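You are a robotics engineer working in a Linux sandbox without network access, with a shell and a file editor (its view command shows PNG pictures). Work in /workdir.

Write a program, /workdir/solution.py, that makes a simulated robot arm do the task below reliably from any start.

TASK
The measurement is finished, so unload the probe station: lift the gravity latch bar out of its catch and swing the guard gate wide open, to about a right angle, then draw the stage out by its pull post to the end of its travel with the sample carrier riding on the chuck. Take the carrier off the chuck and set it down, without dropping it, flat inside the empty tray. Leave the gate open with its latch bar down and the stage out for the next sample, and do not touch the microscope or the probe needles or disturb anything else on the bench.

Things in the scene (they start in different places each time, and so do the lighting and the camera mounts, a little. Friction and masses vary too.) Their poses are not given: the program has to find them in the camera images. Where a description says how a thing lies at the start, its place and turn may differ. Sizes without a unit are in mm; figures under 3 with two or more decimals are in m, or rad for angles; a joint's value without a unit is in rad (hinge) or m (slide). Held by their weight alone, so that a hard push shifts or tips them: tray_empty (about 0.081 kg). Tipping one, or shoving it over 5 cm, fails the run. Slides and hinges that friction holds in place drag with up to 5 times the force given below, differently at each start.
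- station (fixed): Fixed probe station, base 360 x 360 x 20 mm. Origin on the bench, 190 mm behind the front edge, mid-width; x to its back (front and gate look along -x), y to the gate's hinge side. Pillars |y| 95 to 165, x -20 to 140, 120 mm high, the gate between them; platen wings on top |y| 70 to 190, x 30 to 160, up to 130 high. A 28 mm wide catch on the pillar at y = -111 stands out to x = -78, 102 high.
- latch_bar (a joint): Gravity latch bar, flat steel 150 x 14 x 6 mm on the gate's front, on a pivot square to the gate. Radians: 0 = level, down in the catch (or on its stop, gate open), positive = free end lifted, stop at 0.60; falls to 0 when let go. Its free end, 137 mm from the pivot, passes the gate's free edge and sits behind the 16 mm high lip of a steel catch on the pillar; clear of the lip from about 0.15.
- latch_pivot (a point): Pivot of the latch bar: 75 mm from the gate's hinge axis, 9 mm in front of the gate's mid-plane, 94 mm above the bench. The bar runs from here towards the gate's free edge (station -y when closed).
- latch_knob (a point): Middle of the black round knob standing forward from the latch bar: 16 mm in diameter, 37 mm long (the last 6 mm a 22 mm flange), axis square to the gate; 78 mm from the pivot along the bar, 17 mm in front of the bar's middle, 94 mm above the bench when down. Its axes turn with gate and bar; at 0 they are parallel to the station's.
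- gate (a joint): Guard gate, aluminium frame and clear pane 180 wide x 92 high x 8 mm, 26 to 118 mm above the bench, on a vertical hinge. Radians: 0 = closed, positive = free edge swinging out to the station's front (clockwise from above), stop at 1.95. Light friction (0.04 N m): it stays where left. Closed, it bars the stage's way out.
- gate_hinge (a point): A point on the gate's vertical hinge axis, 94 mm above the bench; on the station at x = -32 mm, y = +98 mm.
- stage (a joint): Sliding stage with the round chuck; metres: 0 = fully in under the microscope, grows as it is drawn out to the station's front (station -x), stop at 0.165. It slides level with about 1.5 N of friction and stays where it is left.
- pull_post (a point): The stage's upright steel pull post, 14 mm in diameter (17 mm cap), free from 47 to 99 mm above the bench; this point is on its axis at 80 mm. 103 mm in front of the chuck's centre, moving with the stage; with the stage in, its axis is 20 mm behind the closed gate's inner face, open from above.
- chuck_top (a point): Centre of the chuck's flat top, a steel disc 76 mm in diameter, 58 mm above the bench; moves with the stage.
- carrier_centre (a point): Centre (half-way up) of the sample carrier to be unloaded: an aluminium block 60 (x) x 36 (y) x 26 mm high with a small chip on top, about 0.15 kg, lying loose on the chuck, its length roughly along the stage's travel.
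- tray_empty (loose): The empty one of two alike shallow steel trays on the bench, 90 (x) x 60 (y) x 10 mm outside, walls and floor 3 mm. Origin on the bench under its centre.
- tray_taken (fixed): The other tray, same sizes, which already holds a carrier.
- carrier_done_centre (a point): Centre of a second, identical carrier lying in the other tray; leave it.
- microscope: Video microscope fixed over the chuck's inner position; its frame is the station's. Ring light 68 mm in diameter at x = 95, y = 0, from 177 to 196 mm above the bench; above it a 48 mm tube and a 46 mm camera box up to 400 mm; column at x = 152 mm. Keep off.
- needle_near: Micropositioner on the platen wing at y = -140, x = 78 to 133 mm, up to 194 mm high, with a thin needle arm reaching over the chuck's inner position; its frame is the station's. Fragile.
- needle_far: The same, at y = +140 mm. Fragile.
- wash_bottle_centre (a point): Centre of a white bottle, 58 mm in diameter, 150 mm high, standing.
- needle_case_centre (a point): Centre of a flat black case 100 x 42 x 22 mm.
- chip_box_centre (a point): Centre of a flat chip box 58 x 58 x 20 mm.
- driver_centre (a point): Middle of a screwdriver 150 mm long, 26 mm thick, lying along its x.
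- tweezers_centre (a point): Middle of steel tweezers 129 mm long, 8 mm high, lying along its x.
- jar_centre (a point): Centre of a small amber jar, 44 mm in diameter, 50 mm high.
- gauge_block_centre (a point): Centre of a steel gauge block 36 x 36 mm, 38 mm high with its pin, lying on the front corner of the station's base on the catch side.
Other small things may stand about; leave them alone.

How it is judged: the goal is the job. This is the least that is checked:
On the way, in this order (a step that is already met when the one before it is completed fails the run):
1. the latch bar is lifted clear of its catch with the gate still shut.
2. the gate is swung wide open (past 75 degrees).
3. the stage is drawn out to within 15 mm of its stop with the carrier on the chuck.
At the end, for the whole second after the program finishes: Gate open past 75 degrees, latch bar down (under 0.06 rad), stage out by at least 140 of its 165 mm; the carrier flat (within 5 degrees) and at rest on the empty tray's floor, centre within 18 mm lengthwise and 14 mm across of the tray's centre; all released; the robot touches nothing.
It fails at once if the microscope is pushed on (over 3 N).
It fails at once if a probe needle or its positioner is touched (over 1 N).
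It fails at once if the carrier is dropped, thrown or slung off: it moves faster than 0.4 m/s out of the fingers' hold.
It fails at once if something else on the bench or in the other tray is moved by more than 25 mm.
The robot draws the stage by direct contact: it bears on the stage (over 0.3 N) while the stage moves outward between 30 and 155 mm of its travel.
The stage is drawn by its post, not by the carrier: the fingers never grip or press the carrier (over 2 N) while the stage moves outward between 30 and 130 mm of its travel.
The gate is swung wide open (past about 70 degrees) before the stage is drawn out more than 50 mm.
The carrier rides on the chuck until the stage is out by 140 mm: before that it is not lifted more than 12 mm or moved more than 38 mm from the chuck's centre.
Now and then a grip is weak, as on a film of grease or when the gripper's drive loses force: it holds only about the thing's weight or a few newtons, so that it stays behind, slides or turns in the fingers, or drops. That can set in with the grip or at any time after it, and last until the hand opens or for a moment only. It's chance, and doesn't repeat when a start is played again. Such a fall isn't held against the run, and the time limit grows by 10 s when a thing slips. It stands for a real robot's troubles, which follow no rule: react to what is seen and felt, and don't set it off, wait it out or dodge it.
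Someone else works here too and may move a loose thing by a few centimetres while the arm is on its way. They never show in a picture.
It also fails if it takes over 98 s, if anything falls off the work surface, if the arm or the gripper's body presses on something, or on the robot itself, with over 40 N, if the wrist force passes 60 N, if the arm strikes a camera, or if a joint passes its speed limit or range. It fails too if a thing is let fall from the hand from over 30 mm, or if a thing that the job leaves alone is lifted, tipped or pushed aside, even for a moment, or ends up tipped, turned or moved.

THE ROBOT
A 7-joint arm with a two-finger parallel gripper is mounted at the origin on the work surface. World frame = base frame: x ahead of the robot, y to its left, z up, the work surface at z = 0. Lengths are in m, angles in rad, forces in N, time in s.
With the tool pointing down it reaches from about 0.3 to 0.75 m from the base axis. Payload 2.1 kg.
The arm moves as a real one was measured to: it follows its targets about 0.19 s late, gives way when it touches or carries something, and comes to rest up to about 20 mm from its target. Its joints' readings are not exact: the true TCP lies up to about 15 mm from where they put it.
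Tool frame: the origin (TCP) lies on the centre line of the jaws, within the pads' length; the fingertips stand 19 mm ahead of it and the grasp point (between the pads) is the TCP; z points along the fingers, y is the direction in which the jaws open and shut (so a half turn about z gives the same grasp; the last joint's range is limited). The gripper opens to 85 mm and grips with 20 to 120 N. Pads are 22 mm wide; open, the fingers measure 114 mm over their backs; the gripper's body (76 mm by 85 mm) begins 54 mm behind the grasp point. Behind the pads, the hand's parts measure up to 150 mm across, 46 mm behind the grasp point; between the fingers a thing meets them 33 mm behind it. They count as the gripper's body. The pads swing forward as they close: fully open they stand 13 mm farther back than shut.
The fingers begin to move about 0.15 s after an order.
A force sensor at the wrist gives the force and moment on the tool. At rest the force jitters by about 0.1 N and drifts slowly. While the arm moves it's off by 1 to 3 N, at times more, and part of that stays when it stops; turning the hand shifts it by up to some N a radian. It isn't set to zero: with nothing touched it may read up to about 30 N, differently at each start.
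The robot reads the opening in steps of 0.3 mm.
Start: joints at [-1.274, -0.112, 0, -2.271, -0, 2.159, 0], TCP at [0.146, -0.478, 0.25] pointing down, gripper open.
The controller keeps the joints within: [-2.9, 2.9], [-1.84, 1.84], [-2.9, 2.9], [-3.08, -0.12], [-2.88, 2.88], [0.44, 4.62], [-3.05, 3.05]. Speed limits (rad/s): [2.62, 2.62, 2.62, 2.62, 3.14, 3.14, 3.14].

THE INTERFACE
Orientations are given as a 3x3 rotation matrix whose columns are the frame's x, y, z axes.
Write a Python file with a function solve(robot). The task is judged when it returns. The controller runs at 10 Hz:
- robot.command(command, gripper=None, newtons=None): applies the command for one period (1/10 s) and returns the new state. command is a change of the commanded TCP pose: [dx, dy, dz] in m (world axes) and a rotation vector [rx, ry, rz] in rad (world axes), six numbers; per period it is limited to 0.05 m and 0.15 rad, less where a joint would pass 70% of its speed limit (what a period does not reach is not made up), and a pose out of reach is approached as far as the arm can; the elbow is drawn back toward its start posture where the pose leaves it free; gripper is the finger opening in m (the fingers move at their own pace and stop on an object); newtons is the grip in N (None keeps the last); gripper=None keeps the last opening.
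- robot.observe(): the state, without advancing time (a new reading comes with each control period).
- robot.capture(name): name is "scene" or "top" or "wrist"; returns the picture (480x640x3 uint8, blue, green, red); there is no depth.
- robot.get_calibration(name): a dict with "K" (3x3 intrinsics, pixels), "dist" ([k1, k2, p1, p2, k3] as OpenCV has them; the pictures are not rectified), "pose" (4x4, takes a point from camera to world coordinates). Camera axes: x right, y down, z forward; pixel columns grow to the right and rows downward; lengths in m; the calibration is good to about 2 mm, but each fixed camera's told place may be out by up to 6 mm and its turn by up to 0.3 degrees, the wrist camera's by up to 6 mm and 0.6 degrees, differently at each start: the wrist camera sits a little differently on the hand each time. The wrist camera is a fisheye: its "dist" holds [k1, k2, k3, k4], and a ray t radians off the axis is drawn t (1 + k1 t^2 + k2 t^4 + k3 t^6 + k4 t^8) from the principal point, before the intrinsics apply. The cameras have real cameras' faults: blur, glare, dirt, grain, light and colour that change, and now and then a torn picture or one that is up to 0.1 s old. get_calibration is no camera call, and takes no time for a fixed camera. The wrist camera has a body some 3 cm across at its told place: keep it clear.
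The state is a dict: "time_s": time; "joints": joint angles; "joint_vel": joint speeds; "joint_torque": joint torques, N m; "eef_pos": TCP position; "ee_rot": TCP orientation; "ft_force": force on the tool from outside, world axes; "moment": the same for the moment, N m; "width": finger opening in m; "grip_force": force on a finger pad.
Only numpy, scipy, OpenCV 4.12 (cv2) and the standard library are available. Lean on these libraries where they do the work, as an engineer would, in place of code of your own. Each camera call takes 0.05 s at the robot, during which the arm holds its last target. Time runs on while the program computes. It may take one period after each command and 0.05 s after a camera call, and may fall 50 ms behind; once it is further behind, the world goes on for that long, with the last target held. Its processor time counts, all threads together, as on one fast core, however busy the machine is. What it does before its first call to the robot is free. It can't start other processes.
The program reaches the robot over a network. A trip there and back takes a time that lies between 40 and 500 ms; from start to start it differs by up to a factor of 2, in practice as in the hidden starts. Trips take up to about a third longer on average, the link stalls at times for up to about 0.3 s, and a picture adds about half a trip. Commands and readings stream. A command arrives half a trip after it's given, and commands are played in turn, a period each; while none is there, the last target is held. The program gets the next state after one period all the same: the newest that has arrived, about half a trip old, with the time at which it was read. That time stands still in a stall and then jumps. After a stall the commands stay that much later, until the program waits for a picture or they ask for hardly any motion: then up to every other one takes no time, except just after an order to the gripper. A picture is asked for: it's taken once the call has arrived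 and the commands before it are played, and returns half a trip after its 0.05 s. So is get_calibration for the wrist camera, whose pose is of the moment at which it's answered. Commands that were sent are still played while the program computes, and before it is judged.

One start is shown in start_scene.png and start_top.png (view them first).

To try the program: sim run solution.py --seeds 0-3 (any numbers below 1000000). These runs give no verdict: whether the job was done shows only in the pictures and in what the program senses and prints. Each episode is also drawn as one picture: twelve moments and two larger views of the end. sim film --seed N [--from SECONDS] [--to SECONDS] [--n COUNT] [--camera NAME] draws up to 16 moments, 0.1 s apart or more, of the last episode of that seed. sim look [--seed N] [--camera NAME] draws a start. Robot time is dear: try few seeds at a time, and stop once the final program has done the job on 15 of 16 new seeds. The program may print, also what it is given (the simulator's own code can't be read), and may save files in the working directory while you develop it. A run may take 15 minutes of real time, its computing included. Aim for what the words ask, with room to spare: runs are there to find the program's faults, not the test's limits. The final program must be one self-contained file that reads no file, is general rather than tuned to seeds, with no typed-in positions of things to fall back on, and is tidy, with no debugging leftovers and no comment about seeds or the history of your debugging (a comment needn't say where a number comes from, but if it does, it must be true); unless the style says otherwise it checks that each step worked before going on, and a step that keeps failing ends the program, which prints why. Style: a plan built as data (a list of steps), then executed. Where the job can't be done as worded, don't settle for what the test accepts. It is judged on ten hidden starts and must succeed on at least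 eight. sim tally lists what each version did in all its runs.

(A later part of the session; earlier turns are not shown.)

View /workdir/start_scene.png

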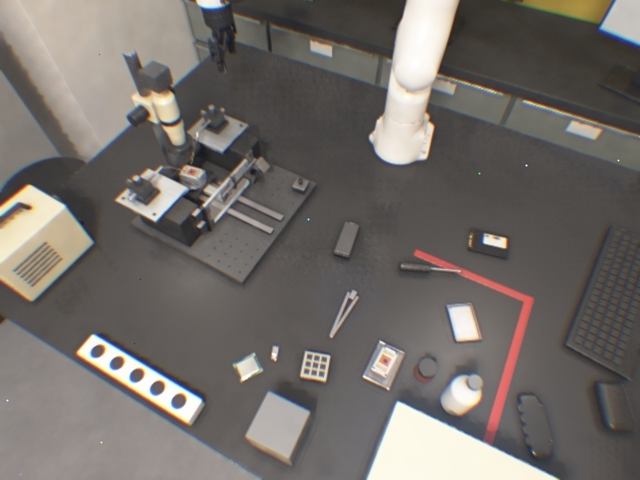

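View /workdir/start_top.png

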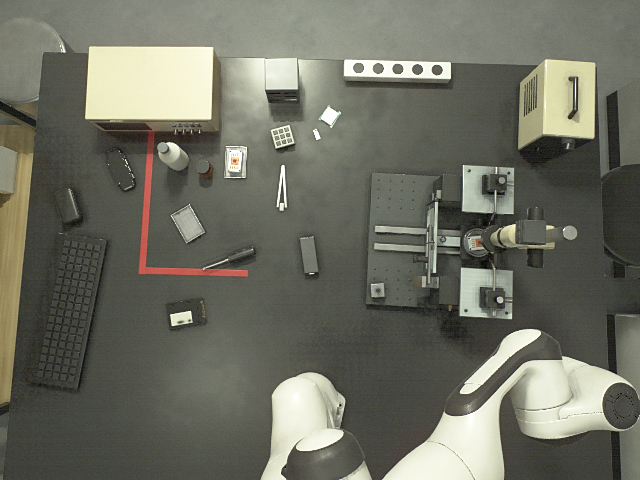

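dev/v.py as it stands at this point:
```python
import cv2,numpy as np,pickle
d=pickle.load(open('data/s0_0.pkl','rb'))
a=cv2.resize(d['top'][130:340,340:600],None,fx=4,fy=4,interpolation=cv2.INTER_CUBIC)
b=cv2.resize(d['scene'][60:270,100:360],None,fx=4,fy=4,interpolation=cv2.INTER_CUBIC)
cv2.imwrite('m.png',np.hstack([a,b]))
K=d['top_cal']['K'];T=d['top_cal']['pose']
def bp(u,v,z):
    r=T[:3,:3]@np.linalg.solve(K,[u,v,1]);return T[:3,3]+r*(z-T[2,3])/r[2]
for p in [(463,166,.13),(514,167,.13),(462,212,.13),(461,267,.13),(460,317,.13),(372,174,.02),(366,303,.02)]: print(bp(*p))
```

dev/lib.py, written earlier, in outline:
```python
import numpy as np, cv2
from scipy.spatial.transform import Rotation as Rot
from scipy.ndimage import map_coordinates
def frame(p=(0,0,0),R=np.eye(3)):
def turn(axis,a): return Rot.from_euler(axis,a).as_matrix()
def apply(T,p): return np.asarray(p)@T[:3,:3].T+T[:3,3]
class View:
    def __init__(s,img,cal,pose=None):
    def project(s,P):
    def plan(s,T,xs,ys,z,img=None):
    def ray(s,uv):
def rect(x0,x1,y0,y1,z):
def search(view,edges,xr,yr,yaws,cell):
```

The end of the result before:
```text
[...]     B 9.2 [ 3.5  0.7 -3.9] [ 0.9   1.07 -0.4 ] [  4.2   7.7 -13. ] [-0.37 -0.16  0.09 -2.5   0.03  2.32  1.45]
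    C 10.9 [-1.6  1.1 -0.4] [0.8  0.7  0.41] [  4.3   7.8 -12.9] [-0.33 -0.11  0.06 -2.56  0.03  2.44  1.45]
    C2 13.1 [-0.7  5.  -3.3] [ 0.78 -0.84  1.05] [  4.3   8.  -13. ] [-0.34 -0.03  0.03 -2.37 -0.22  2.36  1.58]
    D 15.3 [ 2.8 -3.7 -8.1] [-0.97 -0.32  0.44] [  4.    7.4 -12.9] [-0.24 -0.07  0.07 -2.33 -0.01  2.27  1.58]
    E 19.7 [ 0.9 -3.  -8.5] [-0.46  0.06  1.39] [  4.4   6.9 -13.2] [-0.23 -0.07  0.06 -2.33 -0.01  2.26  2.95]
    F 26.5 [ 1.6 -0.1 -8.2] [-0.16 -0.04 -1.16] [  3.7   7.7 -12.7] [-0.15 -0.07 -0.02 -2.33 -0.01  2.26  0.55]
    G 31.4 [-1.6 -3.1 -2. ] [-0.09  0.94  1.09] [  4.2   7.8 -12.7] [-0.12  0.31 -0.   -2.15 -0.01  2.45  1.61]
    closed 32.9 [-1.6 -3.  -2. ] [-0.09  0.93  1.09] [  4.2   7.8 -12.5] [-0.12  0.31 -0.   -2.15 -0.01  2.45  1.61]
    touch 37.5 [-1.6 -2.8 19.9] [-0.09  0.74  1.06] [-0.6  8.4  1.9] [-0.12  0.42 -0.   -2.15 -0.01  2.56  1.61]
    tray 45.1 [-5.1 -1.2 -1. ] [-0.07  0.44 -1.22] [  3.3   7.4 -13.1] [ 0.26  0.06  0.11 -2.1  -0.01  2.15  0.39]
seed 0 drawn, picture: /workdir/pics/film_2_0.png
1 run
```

```bash
cd /workdir; cat > dev/v.py <<'E'
import cv2,numpy as np,pickle
d=pickle.load(open('data/e1_0.pkl','rb'))
im=[s['wrist'] for s in d['shots']]
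cv2.imwrite('m.png',np.vstack([np.hstack(im[i:i+3]) for i in (0,3,6,9)]))
L=d['log']
for l in L[-140:-85]: print(round(l['time_s'],2),(l['cp']*1e3).round(1),(l['eef_pos']*1e3).round(1),l['ft_force'].round(1),round(l['width'],4),l['grip_force'])
from scipy.spatial.transform import Rotation as Rot
for s in d['shots']:
    T=np.eye(4);T[:3,:3]=s['st']['ee_rot'];T[:3,3]=s['st']['eef_pos'];M=np.linalg.inv(T)@s['wrist_cal']['pose'];print((M[:3,3]*1e3).round(2),np.degrees(Rot.from_matrix(M[:3,:3]).as_rotvec()).round(2))
E
python3 dev/v.py
```

View /workdir/m.png

View /workdir/pics/film_2_0.png

```text
29.77 [562.7 -66.2 131.1] [559.2 -69.3 195.4] [  3.7   8.6 -11.9] 0.0855 0.0
29.88 [562.7 -66.2 118.8] [560.4 -69.4 181. ] [  4.6   7.8 -12.8] 0.0855 0.0
29.98 [562.7 -66.2 108.9] [560.8 -69.4 165.3] [  4.9   8.3 -13.1] 0.0855 0.0
30.08 [562.7 -66.2 102.4] [560.7 -69.4 149.2] [  4.5   7.8 -12.9] 0.0855 0.0
30.15 [562.7 -66.2 100. ] [560.6 -69.3 139. ] [  3.6   7.6 -12.8] 0.0855 0.0
30.15 [562.7 -66.2 100. ] [560.6 -69.3 139. ] [  3.6   7.6 -12.8] 0.0855 0.0
30.38 [562.7 -66.2 100. ] [560.4 -69.2 111. ] [  4.5   8.1 -14. ] 0.0855 0.0
30.48 [562.7 -66.2 100. ] [560.5 -69.2 103.2] [  4.    7.7 -13.6] 0.0855 0.0
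30.58 [562.7 -66.2 100. ] [560.6 -69.2  98.8] [  4.3   7.4 -13.5] 0.0855 0.0
30.68 [562.7 -66.2 100. ] [560.7 -69.2  97.9] [  4.    7.8 -12.8] 0.0855 0.0
30.78 [562.7 -66.2 100. ] [560.9 -69.3  98. ] [  4.3   8.  -12.6] 0.0855 0.0
30.88 [562.7 -66.2 100. ] [561.  -69.3  98. ] [  4.3   7.8 -12.7] 0.0855 0.0
30.98 [562.7 -66.2 100. ] [561.  -69.3  98. ] [  4.2   7.7 -12.6] 0.0855 0.0
31.35 [562.7 -66.2 100. ] [561.  -69.3  98. ] [  4.2   7.8 -12.7] 0.0855 0.0
31.46 [562.7 -66.2 100. ] [561.  -69.3  98. ] [  4.2   7.8 -12.6] 0.0855 0.0
31.56 [562.7 -66.2 100. ] [561.  -69.3  98. ] [  4.3   7.8 -12.6] 0.0855 0.0
31.66 [562.7 -66.2 100. ] [561.  -69.3  98. ] [  4.2   7.8 -12.8] 0.0767 0.0
31.76 [562.7 -66.2 100. ] [561.  -69.3  98. ] [  4.2   7.8 -12.6] 0.0628 0.0
31.82 [562.7 -66.2 100. ] [561.  -69.3  98. ] [  4.4   7.8 -12.5] 0.0542 0.0
31.82 [562.7 -66.2 100. ] [561.  -69.3  98. ] [  4.4   7.8 -12.5] 0.0542 0.0
32.06 [562.7 -66.2 100. ] [561.  -69.3  98. ] [  4.2   7.8 -12.5] 0.0163 0.0
32.16 [562.7 -66.2 100. ] [561.  -69.3  98. ] [  4.3   7.8 -12.4] 0.0012 0.0
32.26 [562.7 -66.2 100. ] [561.  -69.3  98. ] [  4.3   7.8 -12.6] 0.0 0.0
32.35 [562.7 -66.2 100. ] [561.  -69.3  98. ] [  4.1   7.9 -12.7] 0.0 0.0
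32.46 [562.7 -66.2 100. ] [561.1 -69.3  98. ] [  4.3   7.8 -12.6] 0.0 0.0
32.56 [562.7 -66.2 100. ] [561.1 -69.2  98. ] [  4.4   7.8 -12.6] 0.0 0.0
32.9 [562.7 -66.2 100. ] [561.1 -69.2  98. ] [  4.2   7.8 -12.5] 0.0 0.0
33.0 [562.7 -66.2  98. ] [561.1 -69.2  98. ] [  4.3   7.7 -12.4] 0.0 0.0
33.1 [562.7 -66.2  96. ] [561.1 -69.2  98. ] [  4.2   7.8 -12.4] 0.0 0.0
33.2 [562.7 -66.2  94. ] [561.2 -69.2  98.1] [  4.3   7.7 -12.5] 0.0 0.0
33.3 [562.7 -66.2  92. ] [561.4 -69.3  97.9] [  4.4   7.9 -12.5] 0.0 0.0
33.4 [562.7 -66.2  90. ] [561.5 -69.3  96.8] [  4.3   8.  -12.5] 0.0 0.0
33.5 [562.7 -66.2  88. ] [561.5 -69.3  94.9] [  4.2   8.2 -12.7] 0.0 0.0
33.6 [562.7 -66.2  86. ] [561.4 -69.2  92.6] [  4.6   7.6 -13. ] 0.0 0.0
33.7 [562.7 -66.2  84. ] [561.4 -69.2  90.3] [  4.5   7.9 -12.6] 0.0 0.0
33.8 [562.7 -66.2  82. ] [561.4 -69.2  88.1] [  4.7   7.6 -12.6] 0.0 0.0
33.9 [562.7 -66.2  80. ] [561.4 -69.2  86.1] [  4.4   7.4 -12.4] 0.0 0.0
33.99 [562.7 -66.2  78. ] [561.5 -69.2  84.3] [  4.3   7.4 -12.9] 0.0 0.0
34.1 [562.7 -66.2  76. ] [561.5 -69.2  82.2] [  4.3   7.7 -12.6] 0.0 0.0
34.2 [562.7 -66.2  74. ] [561.5 -69.2  80.2] [  4.3   7.7 -13.1] 0.0 0.0
34.3 [562.7 -66.2  72. ] [561.5 -69.2  78.2] [  4.2   7.8 -12.9] 0.0 0.0
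34.39 [562.7 -66.2  70. ] [561.5 -69.2  76.4] [  4.1   7.5 -13. ] 0.0 0.0
34.39 [562.7 -66.2  68. ] [561.5 -69.2  76.4] [  4.1   7.5 -13. ] 0.0 0.0
34.6 [562.7 -66.2  66. ] [561.5 -69.2  72.2] [  4.2   7.6 -12.7] 0.0 0.0
34.7 [562.7 -66.2  64. ] [561.4 -69.1  70.8] [  4.1   7.9 -12.5] 0.0 0.0
34.8 [562.7 -66.2  62. ] [561.4 -69.1  69.8] [  4.2   7.9 -12.7] 0.0 0.0
34.9 [562.7 -66.2  60. ] [561.5 -69.1  68.6] [  3.9   7.9 -12.8] 0.0 0.0
35.0 [562.7 -66.2  58. ] [561.6 -69.1  66.9] [  4.2   7.7 -13.2] 0.0 0.0
35.1 [562.7 -66.2  56. ] [561.5 -69.1  64.9] [  4.7   7.7 -12.8] 0.0 0.0
35.2 [562.7 -66.2  54. ] [561.5 -69.1  62.7] [  4.    7.9 -12.8] 0.0 0.0
35.29 [562.7 -66.2  52. ] [561.4 -69.1  60.7] [  3.7   7.7 -12.6] 0.0 0.0
35.4 [562.7 -66.2  50. ] [561.4 -69.1  58.4] [  4.2   7.6 -13.1] 0.0 0.0
35.5 [562.7 -66.2  48. ] [561.3 -69.1  56.4] [  4.1   7.5 -12.6] 0.0 0.0
35.6 [562.7 -66.2  46. ] [561.3 -69.1  54.4] [  4.    7.6 -12.9] 0.0 0.0
35.7 [562.7 -66.2  44. ] [561.2 -69.   52.5] [  4.    7.7 -12.9] 0.0 0.0
[ -82.42  -13.65 -123.23] [-14.76  14.75 -89.11]
[ -82.4   -13.65 -123.19] [-14.77  14.75 -89.11]
[ -82.41  -13.66 -123.22] [-14.76  14.75 -89.1 ]
[ -82.42  -13.66 -123.23] [-14.76  14.75 -89.11]
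[ -82.49  -13.65 -123.25] [-14.76  14.75 -89.12]
[ -82.4   -13.65 -123.23] [-14.76  14.75 -89.11]
[ -82.42  -13.65 -123.23] [-14.76  14.75 -89.11]
[ -82.42  -13.65 -123.23] [-14.76  14.75 -89.11]
[ -82.42  -13.65 -123.23] [-14.76  14.75 -89.11]
[ -82.42  -13.65 -123.23] [-14.76  14.75 -89.11]
[ -82.42  -13.65 -123.23] [-14.76  14.75 -89.11]
[ -82.43  -13.66 -123.24] [-14.76  14.75 -89.11]
```

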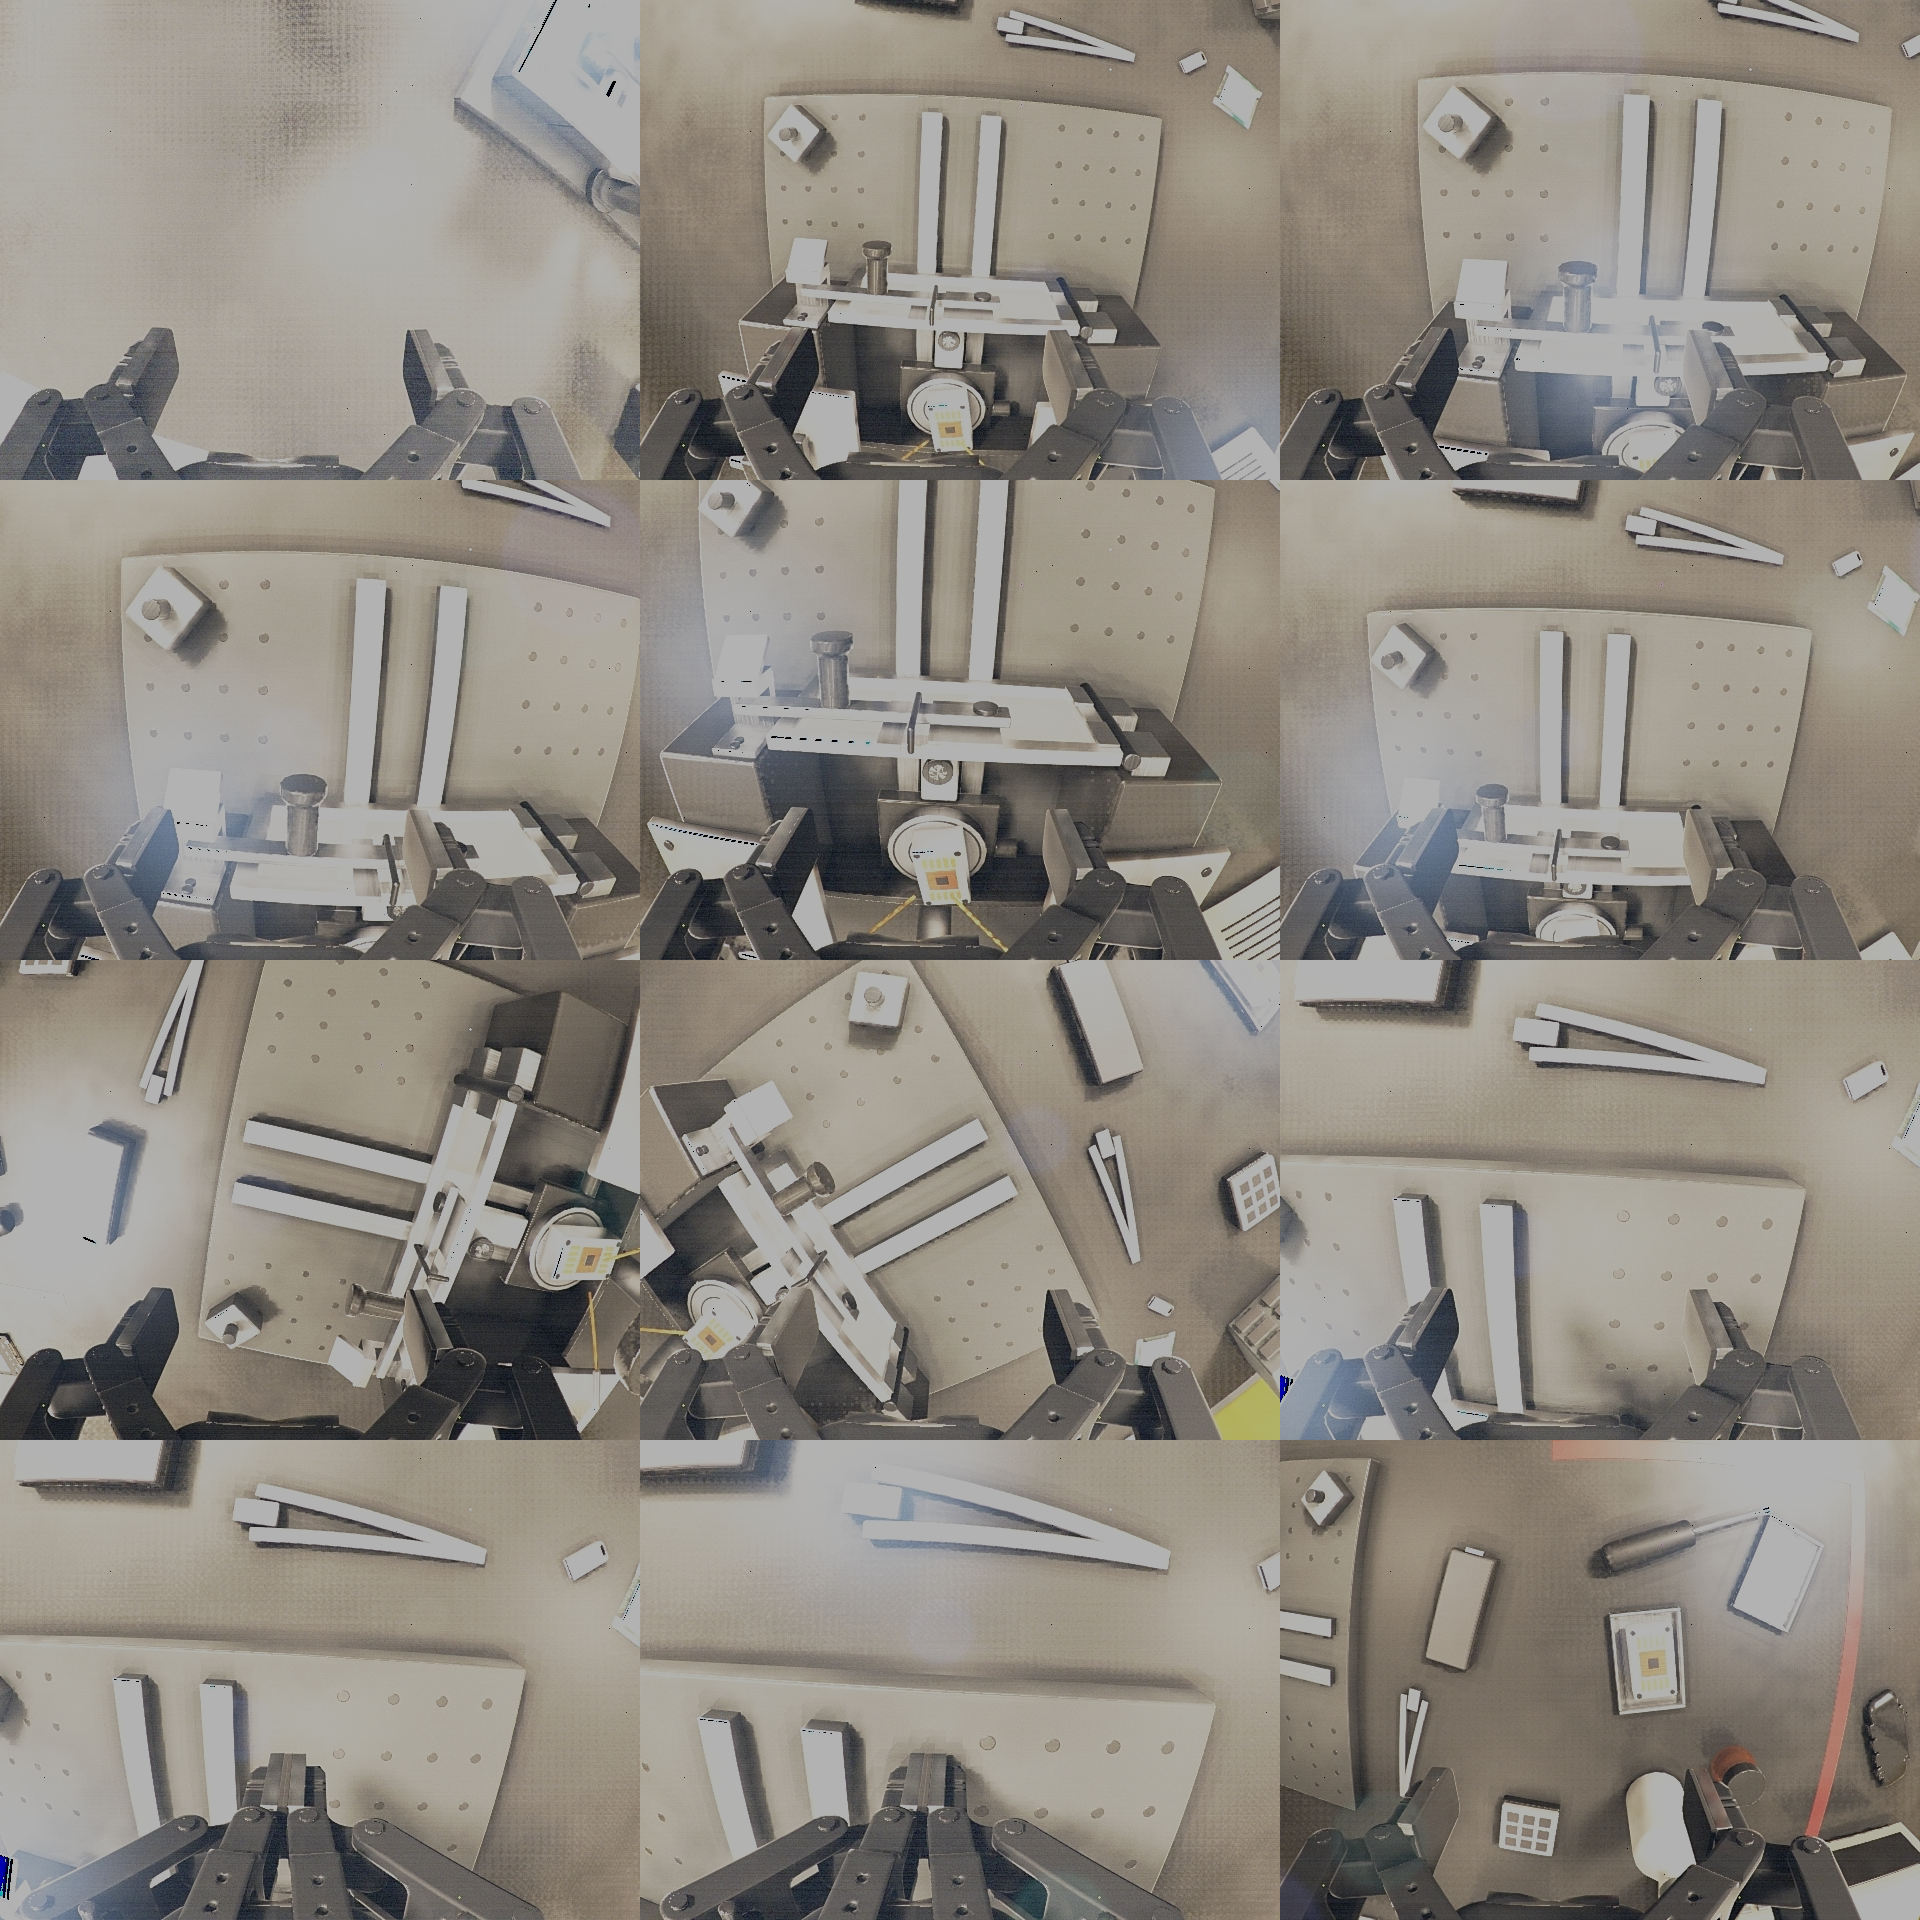

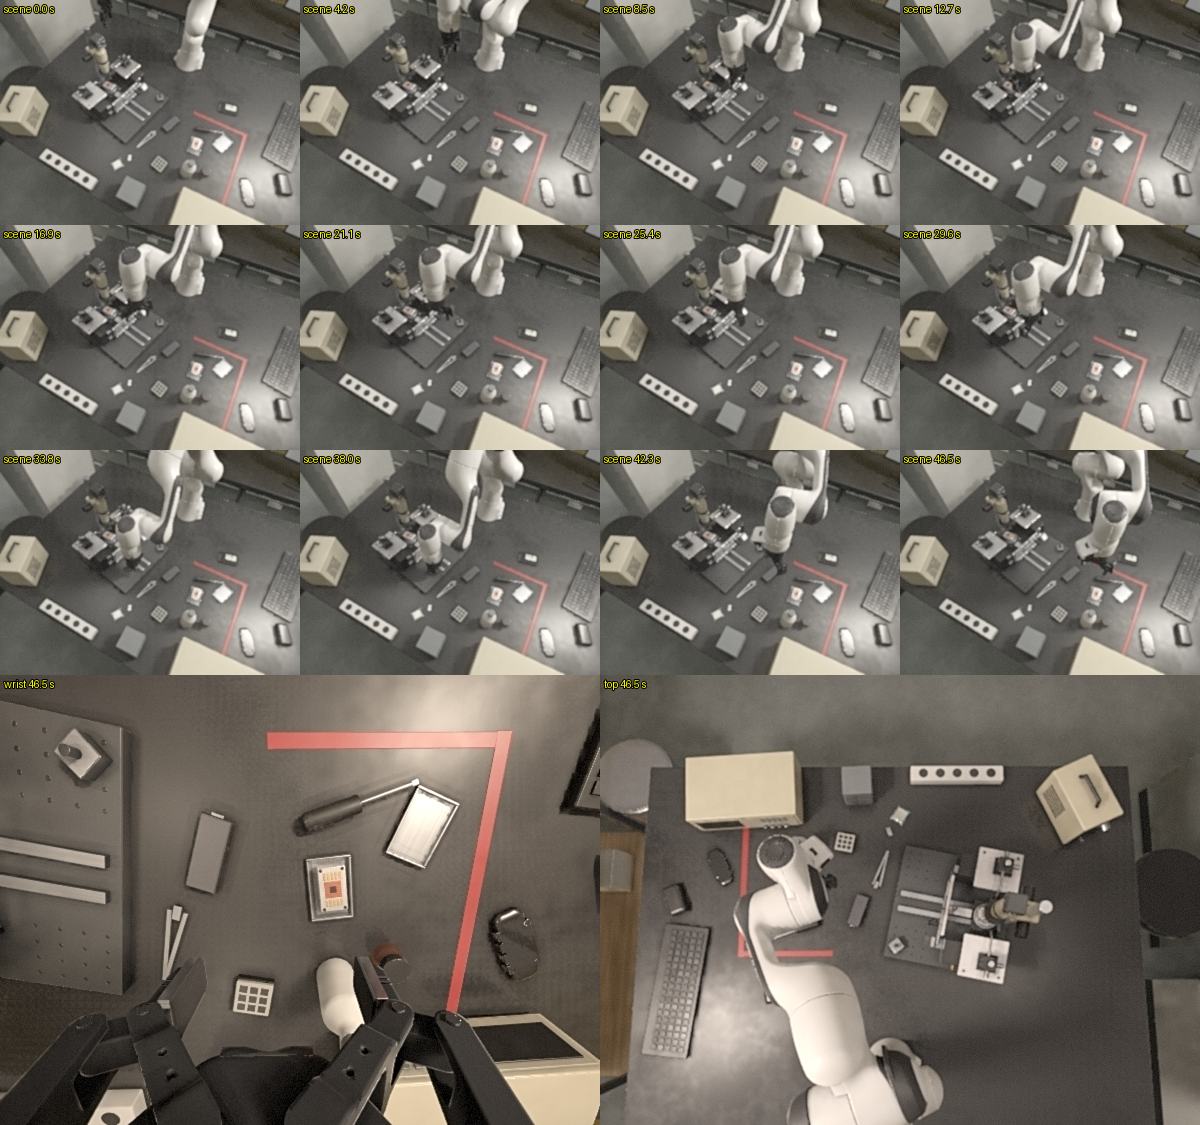

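```bash
cd /workdir; cat > dev/v.py <<'E'
import cv2,numpy as np,pickle
d=pickle.load(open('data/e1_0.pkl','rb'))
im=[s['wrist'] for s in d['shots']]
cv2.imwrite('m.png',cv2.resize(im[4],None,fx=3,fy=3,interpolation=cv2.INTER_CUBIC))
cv2.imwrite('m2.png',cv2.resize(im[6],None,fx=3,fy=3,interpolation=cv2.INTER_CUBIC))
L=d['log']
for l in L[-86:-62]: print(round(l['time_s'],2),(l['cp']*1e3).round(1),(l['eef_pos']*1e3).round(1),l['ft_force'].round(1),round(l['width'],4),l['grip_force'])
E
python3 dev/v.py
```

View /workdir/m.png

View /workdir/m2.png

```text
35.7 [562.7 -66.2  44. ] [561.2 -69.   52.5] [  4.    7.7 -12.9] 0.0 0.0
35.8 [562.7 -66.2  42. ] [561.1 -69.   50.5] [  4.1   7.7 -12.9] 0.0 0.0
35.9 [562.7 -66.2  40. ] [561.1 -69.   48.5] [  4.1   7.6 -12.5] 0.0 0.0
36.0 [562.7 -66.2  38. ] [561.  -69.   46.5] [  4.3   7.7 -12.3] 0.0 0.0
36.1 [562.7 -66.2  36. ] [561.1 -69.   46.2] [ 1.5  7.9 -7.4] -0.0 2.0943401096155867
36.2 [562.7 -66.2  34. ] [561.1 -69.   46.2] [ 1.7  7.8 -6.4] -0.0 3.023218447342515
36.3 [562.7 -66.2  32. ] [561.1 -69.   46.2] [ 2.   8.1 -5.7] -0.0 3.6383831303101033
36.4 [562.7 -66.2  30. ] [561.1 -69.   46.1] [ 2.   8.1 -5.7] -0.0 3.4343709074892104
36.5 [562.7 -66.2  28. ] [561.1 -69.   46.1] [ 1.4  8.2 -4. ] -0.0 4.260740500862085
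36.6 [562.7 -66.2  26. ] [561.1 -69.   46. ] [ 0.9  8.3 -2.5] -0.0 5.072347019073504
36.7 [562.7 -66.2  26. ] [561.1 -69.   46. ] [ 0.2  8.3 -0.9] -0.0 5.830131747816267
36.8 [562.7 -66.2  26. ] [561.1 -69.   46. ] [-0.3  8.4  0.7] -0.0 6.620451851304097
36.89 [562.7 -66.2  26. ] [561.1 -69.   45.9] [-0.7  8.4  2. ] -0.0 7.294015753286658
37.0 [562.7 -66.2  26. ] [561.1 -69.   45.9] [-0.7  8.5  2.1] -0.0 7.28585411910899
37.09 [562.7 -66.2  26. ] [561.1 -69.   45.9] [-0.7  8.5  2. ] -0.0 7.293492825774592
37.2 [562.7 -66.2  26. ] [561.1 -69.   45.9] [-0.7  8.3  1.9] -0.0 7.291857915261062
37.55 [562.7 -66.2  26. ] [561.1 -69.   45.9] [-0.6  8.4  1.9] -0.0 7.289756053069141
37.65 [562.7 -66.2  27.8] [561.1 -69.   45.9] [-0.7  8.4  2.1] -0.0 7.288446065940661
37.75 [562.7 -66.2  32.9] [561.1 -69.   45.9] [-0.6  8.3  1.9] -0.0 7.287492742980248
37.85 [562.7 -66.2  41. ] [561.1 -69.   45.9] [-0.7  8.3  2. ] -0.0 7.288869195544976
37.94 [562.7 -66.2  51.6] [561.1 -69.   46. ] [-0.3  8.4 -1. ] -0.0 5.713039789261529
38.05 [562.7 -66.2  64.4] [561.2 -69.   46.2] [ 0.3  8.1 -6.4] -0.0 3.128421463770792
38.15 [562.7 -66.2  78.9] [561.4 -69.   46.5] [  4.2   7.6 -13. ] -0.0 0.0
38.25 [562.7 -66.2  94.8] [562.7 -69.1  49.1] [  3.7   7.3 -13.7] 0.0 0.0
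```

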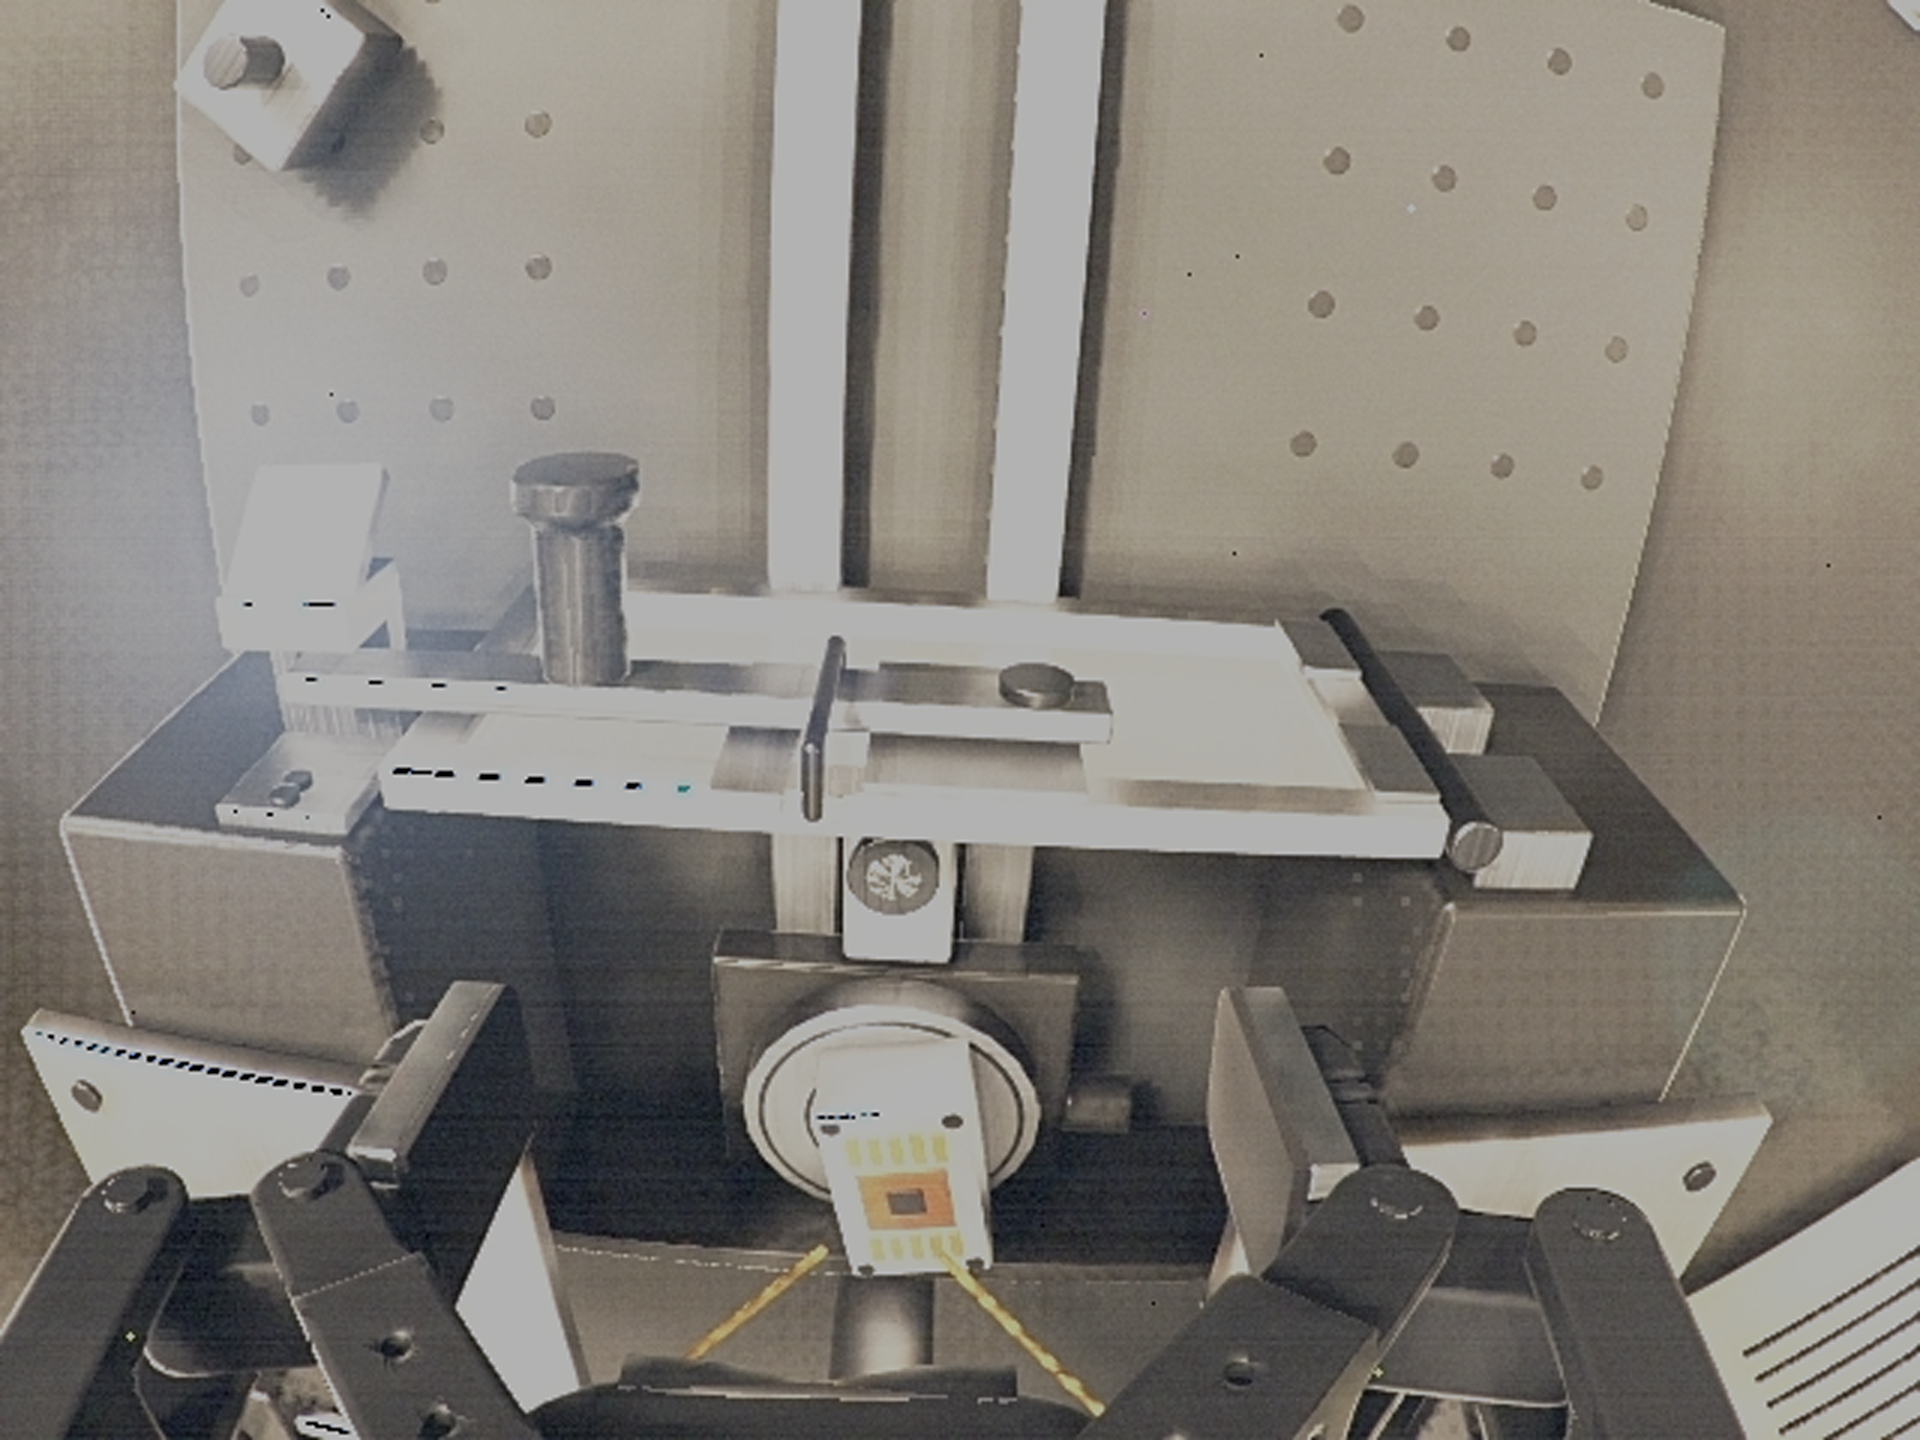

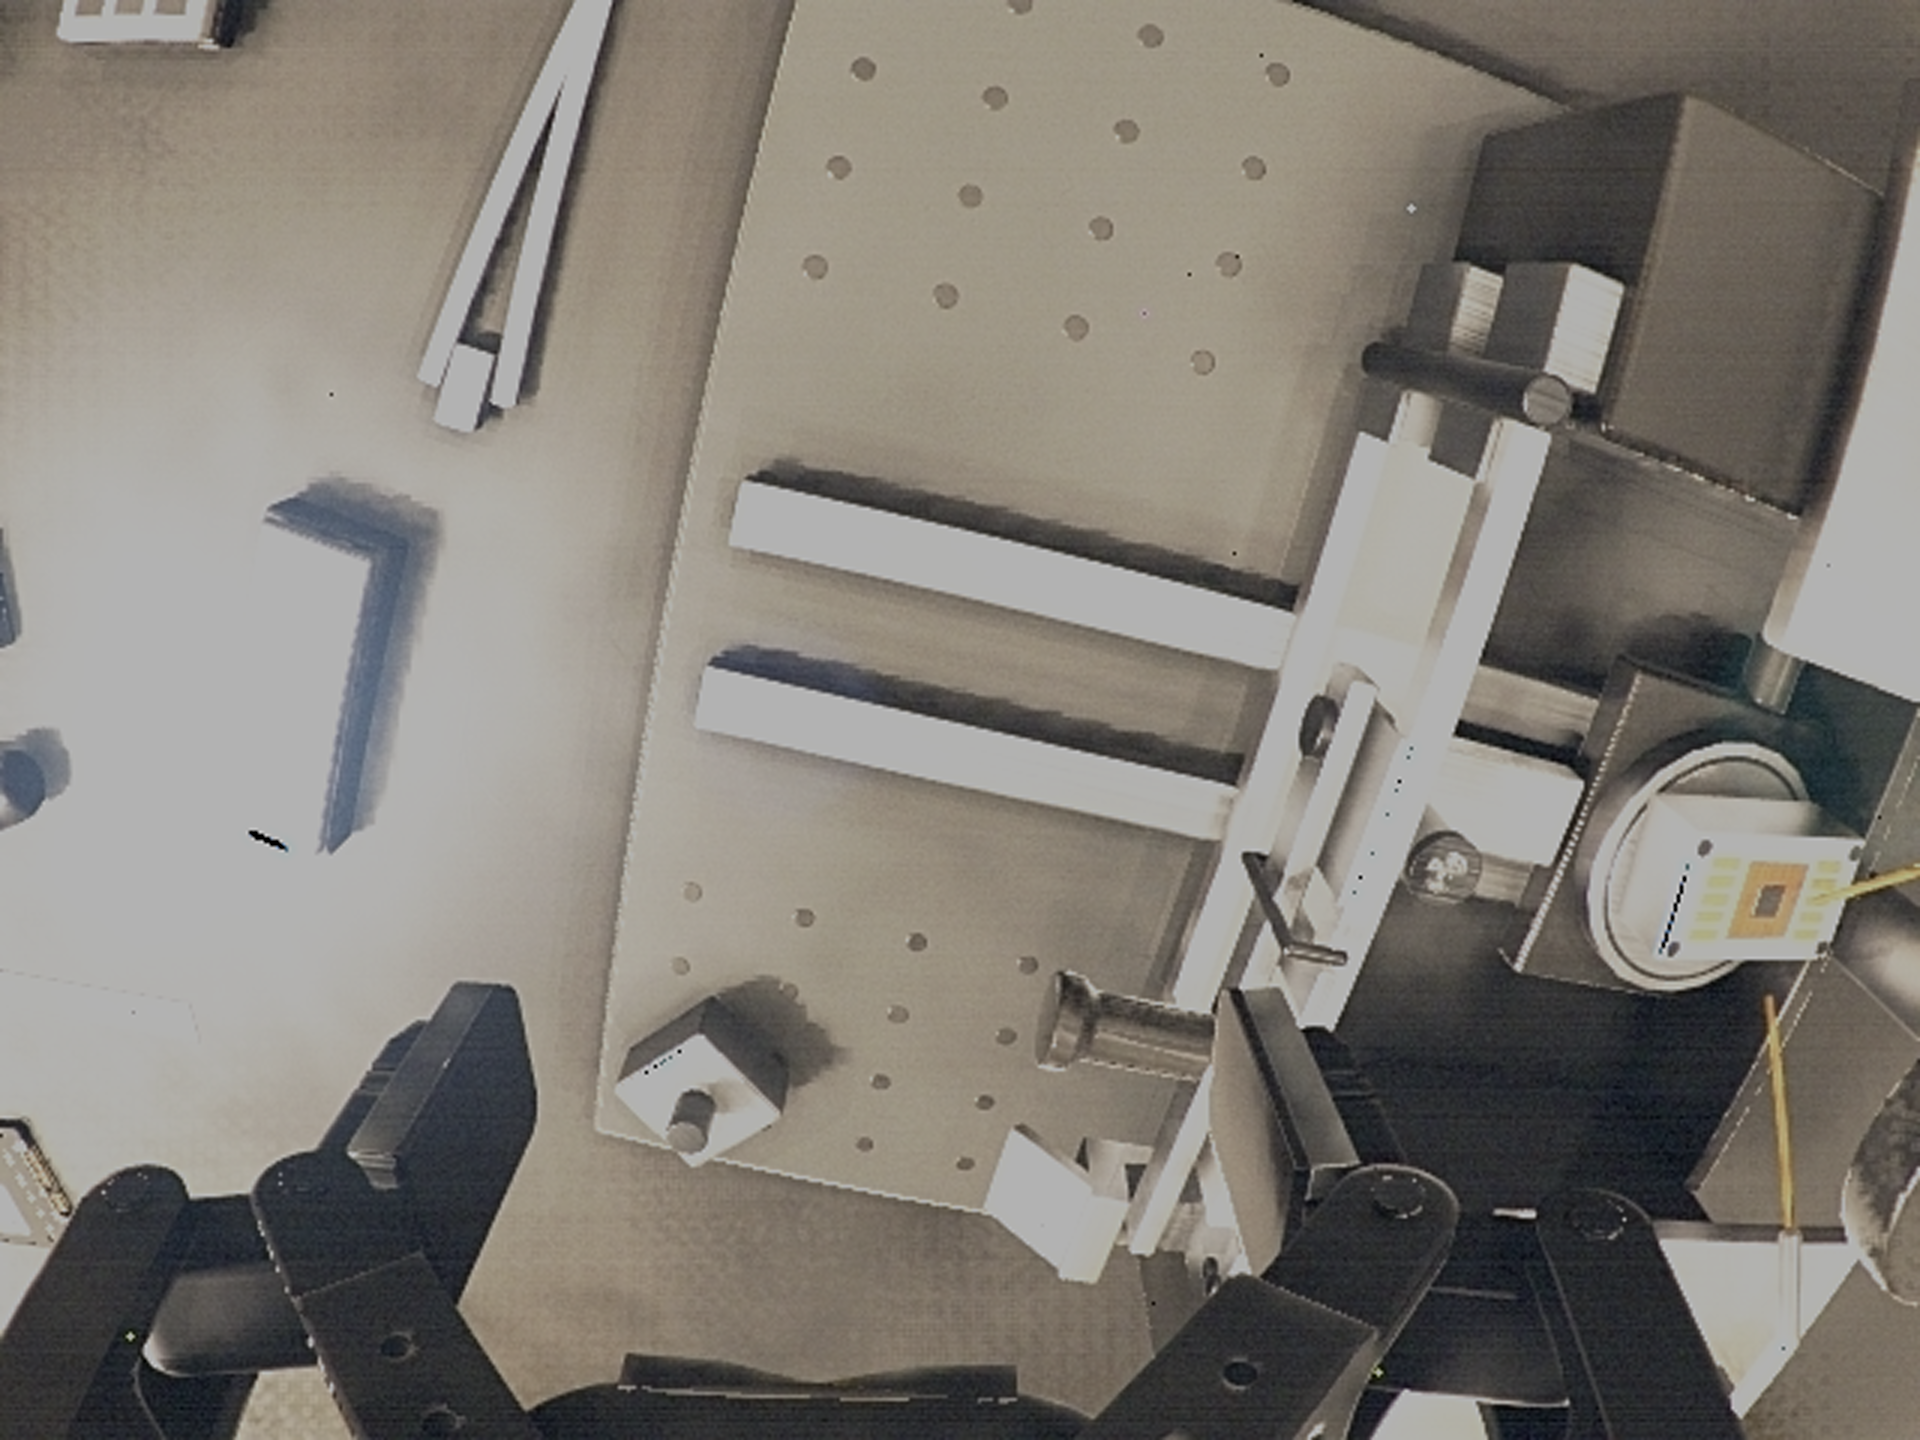

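```bash
cd /workdir; cat > dev/v.py <<'E'
import sys;sys.path.insert(0,'dev')
from lib import *
import pickle
from scipy.optimize import least_squares
np.set_printoptions(precision=1,suppress=True)
d=pickle.load(open('data/e1_0.pkl','rb'));S=d['S']
def sol(i,pts):
    s=d['shots'][i];v=View(s['wrist'],s['wrist_cal'])
    P=np.array([p for p,_ in pts])*MM;U=(np.array([u for _,u in pts])+.5)/3-.5
    f=lambda x:S@frame(x[:3]*MM,Rot.from_rotvec(x[3:]*.005).as_matrix())
    r=least_squares(lambda x:np.r_[(v.project(apply(f(x),P))-U).ravel(),x*.02],np.zeros(6));print(r.x,r.fun[:-6]);return v,f(r.x)
a=sol(4,[((-190,180,20),(1724,28)),((-20,165,120),(1745,903)),((-20,95,120),(1448,905)),((-20,-165,120),(62,820)),((-20,-95,120),(350,850)),((30,190,130),(1771,1120)),((30,-190,130),(23,1030)),((-20,165,20),(1556,688)),((-8,0,99),(893,877))])
b=sol(6,[((-190,-180,20),(596,1130)),((-20,165,120),(1686,95)),((-20,95,120),(1603,428)),((-20,165,20),(1484,135)),((-8,0,99),(1445,867)),((30,70,130),(1765,640))])
def tri(ua,ub):
    A=0;B=0
    for (v,T),u in((a,ua),(b,ub)):
        r=v.ray((np.array(u)+.5)/3-.5)[0]@T[:3,:3];r/=np.linalg.norm(r);o=apply(np.linalg.inv(T),v.pose[:3,3]);Q=np.eye(3)-np.outer(r,r);A=A+Q;B=B+Q@o
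    return np.linalg.solve(A,B)/MM
def bp(w,u,z):
    v,T=w;r=v.ray((np.array(u)+.5)/3-.5)[0]@T[:3,:3];o=apply(np.linalg.inv(T),v.pose[:3,3]);return (o+r*(z*MM-o[2])/r[2])/MM
print('pin',tri((1476,846),(1547,399)),'catch',tri((258,466),(987,1195)),tri((386,464),(1016,1128)),tri((222,645),(1095,1282)),'keeper',tri((812,745),(1292,950)),'hole',tri((1303,443),(1202,361)))
print('screw',tri((830,1128),(1672,947)),tri((951,1121),(1705,848)),tri((866,1270),(1822,947)),tri((976,1266),(1856,853)),'chip',tri((906,1201),(1771,899)))
for u in [(815,266),(945,294),(1075,327),(1202,361),(1229,264),(1254,167),(1277,73),(692,891),(1028,964),(965,1163)]: print(bp(b,u,20))
for u in [(745,478),(730,545),(709,663),(695,728)]: print(bp(b,u,28),bp(b,u,20))
for u in [(1447,820),(1445,857),(382,808),(382,770)]: print(bp(a,u,118))
xs=np.arange(-.2,.17,.0004);ys=np.arange(-.2,.2,.0004)
cv2.imwrite('m.png',np.hstack([a[0].plan(a[1],xs,ys,.028,a[0].img),b[0].plan(b[1],xs,ys,.028,b[0].img)]))
E
python3 dev/v.py; for s in 0 2 3 4 5 6 7 8 9 10 11; do sim look --seed $s --camera wrist; done
```

```text
[16.5  2.7  8.9  2.8 -4.4 -7.3] [-0.   1.3  2.   0.3 -2.7  0.1 -1.3 -0.1  1.   0.2  0.2 -0.9 -0.  -0.2
  0.7 -1.2  0.3  0.5]
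[14.  -4.1  3.   0.1  1.1 -9.7] [-0.7 -1.2 -0.5 -1.1 -1.6  2.1 -1.7  1.4  0.9 -2.3  3.6  1. ]
pin [-33.5  97.6 121.9] catch [ -75.9 -131.8   70.8] [-81.  -91.4  92.8] [ -54.  -120.3  111.1] keeper [-52.1 -11.5 133.3] hole [-75.4  85.4  20.2]
screw [ 73.3 -13.8  85.5] [69.6 13.8 85.1] [129.7  -5.5  83.3] [125.8  22.9  83.4] chip [102.4   4.2  82.1]
[-173.6   84.4   20. ]
[-141.2   85.    20. ]
[-108.4   85.    20. ]
[-75.7  85.5  20. ]
[-75.6 111.1  20. ]
[-75.8 137.   20. ]
[-76.2 162.7  20. ]
[-171.3  -87.4   20. ]
[-74.1 -86.9  20. ]
[ -73.5 -162.1   20. ]
[-177.7   30.2   28. ] [-178.7   28.9   20. ]
[-177.9   13.    28. ] [-178.9   11.2   20. ]
[-177.2  -18.1   28. ] [-178.2  -20.8   20. ]
[-177.6  -36.2   28. ] [-178.6  -39.3   20. ]
[-36.1  92.7 118. ]
[-28.7  94.3 118. ]
[-28.1 -88.5 118. ]
[-35.6 -87.1 118. ]
picture: /workdir/pics/look_9.png
picture: /workdir/pics/look_10.png
picture: /workdir/pics/look_11.png
picture: /workdir/pics/look_12.png
picture: /workdir/pics/look_13.png
picture: /workdir/pics/look_14.png
picture: /workdir/pics/look_15.png
picture: /workdir/pics/look_16.png
picture: /workdir/pics/look_17.png
picture: /workdir/pics/look_18.png
picture: /workdir/pics/look_19.png
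```

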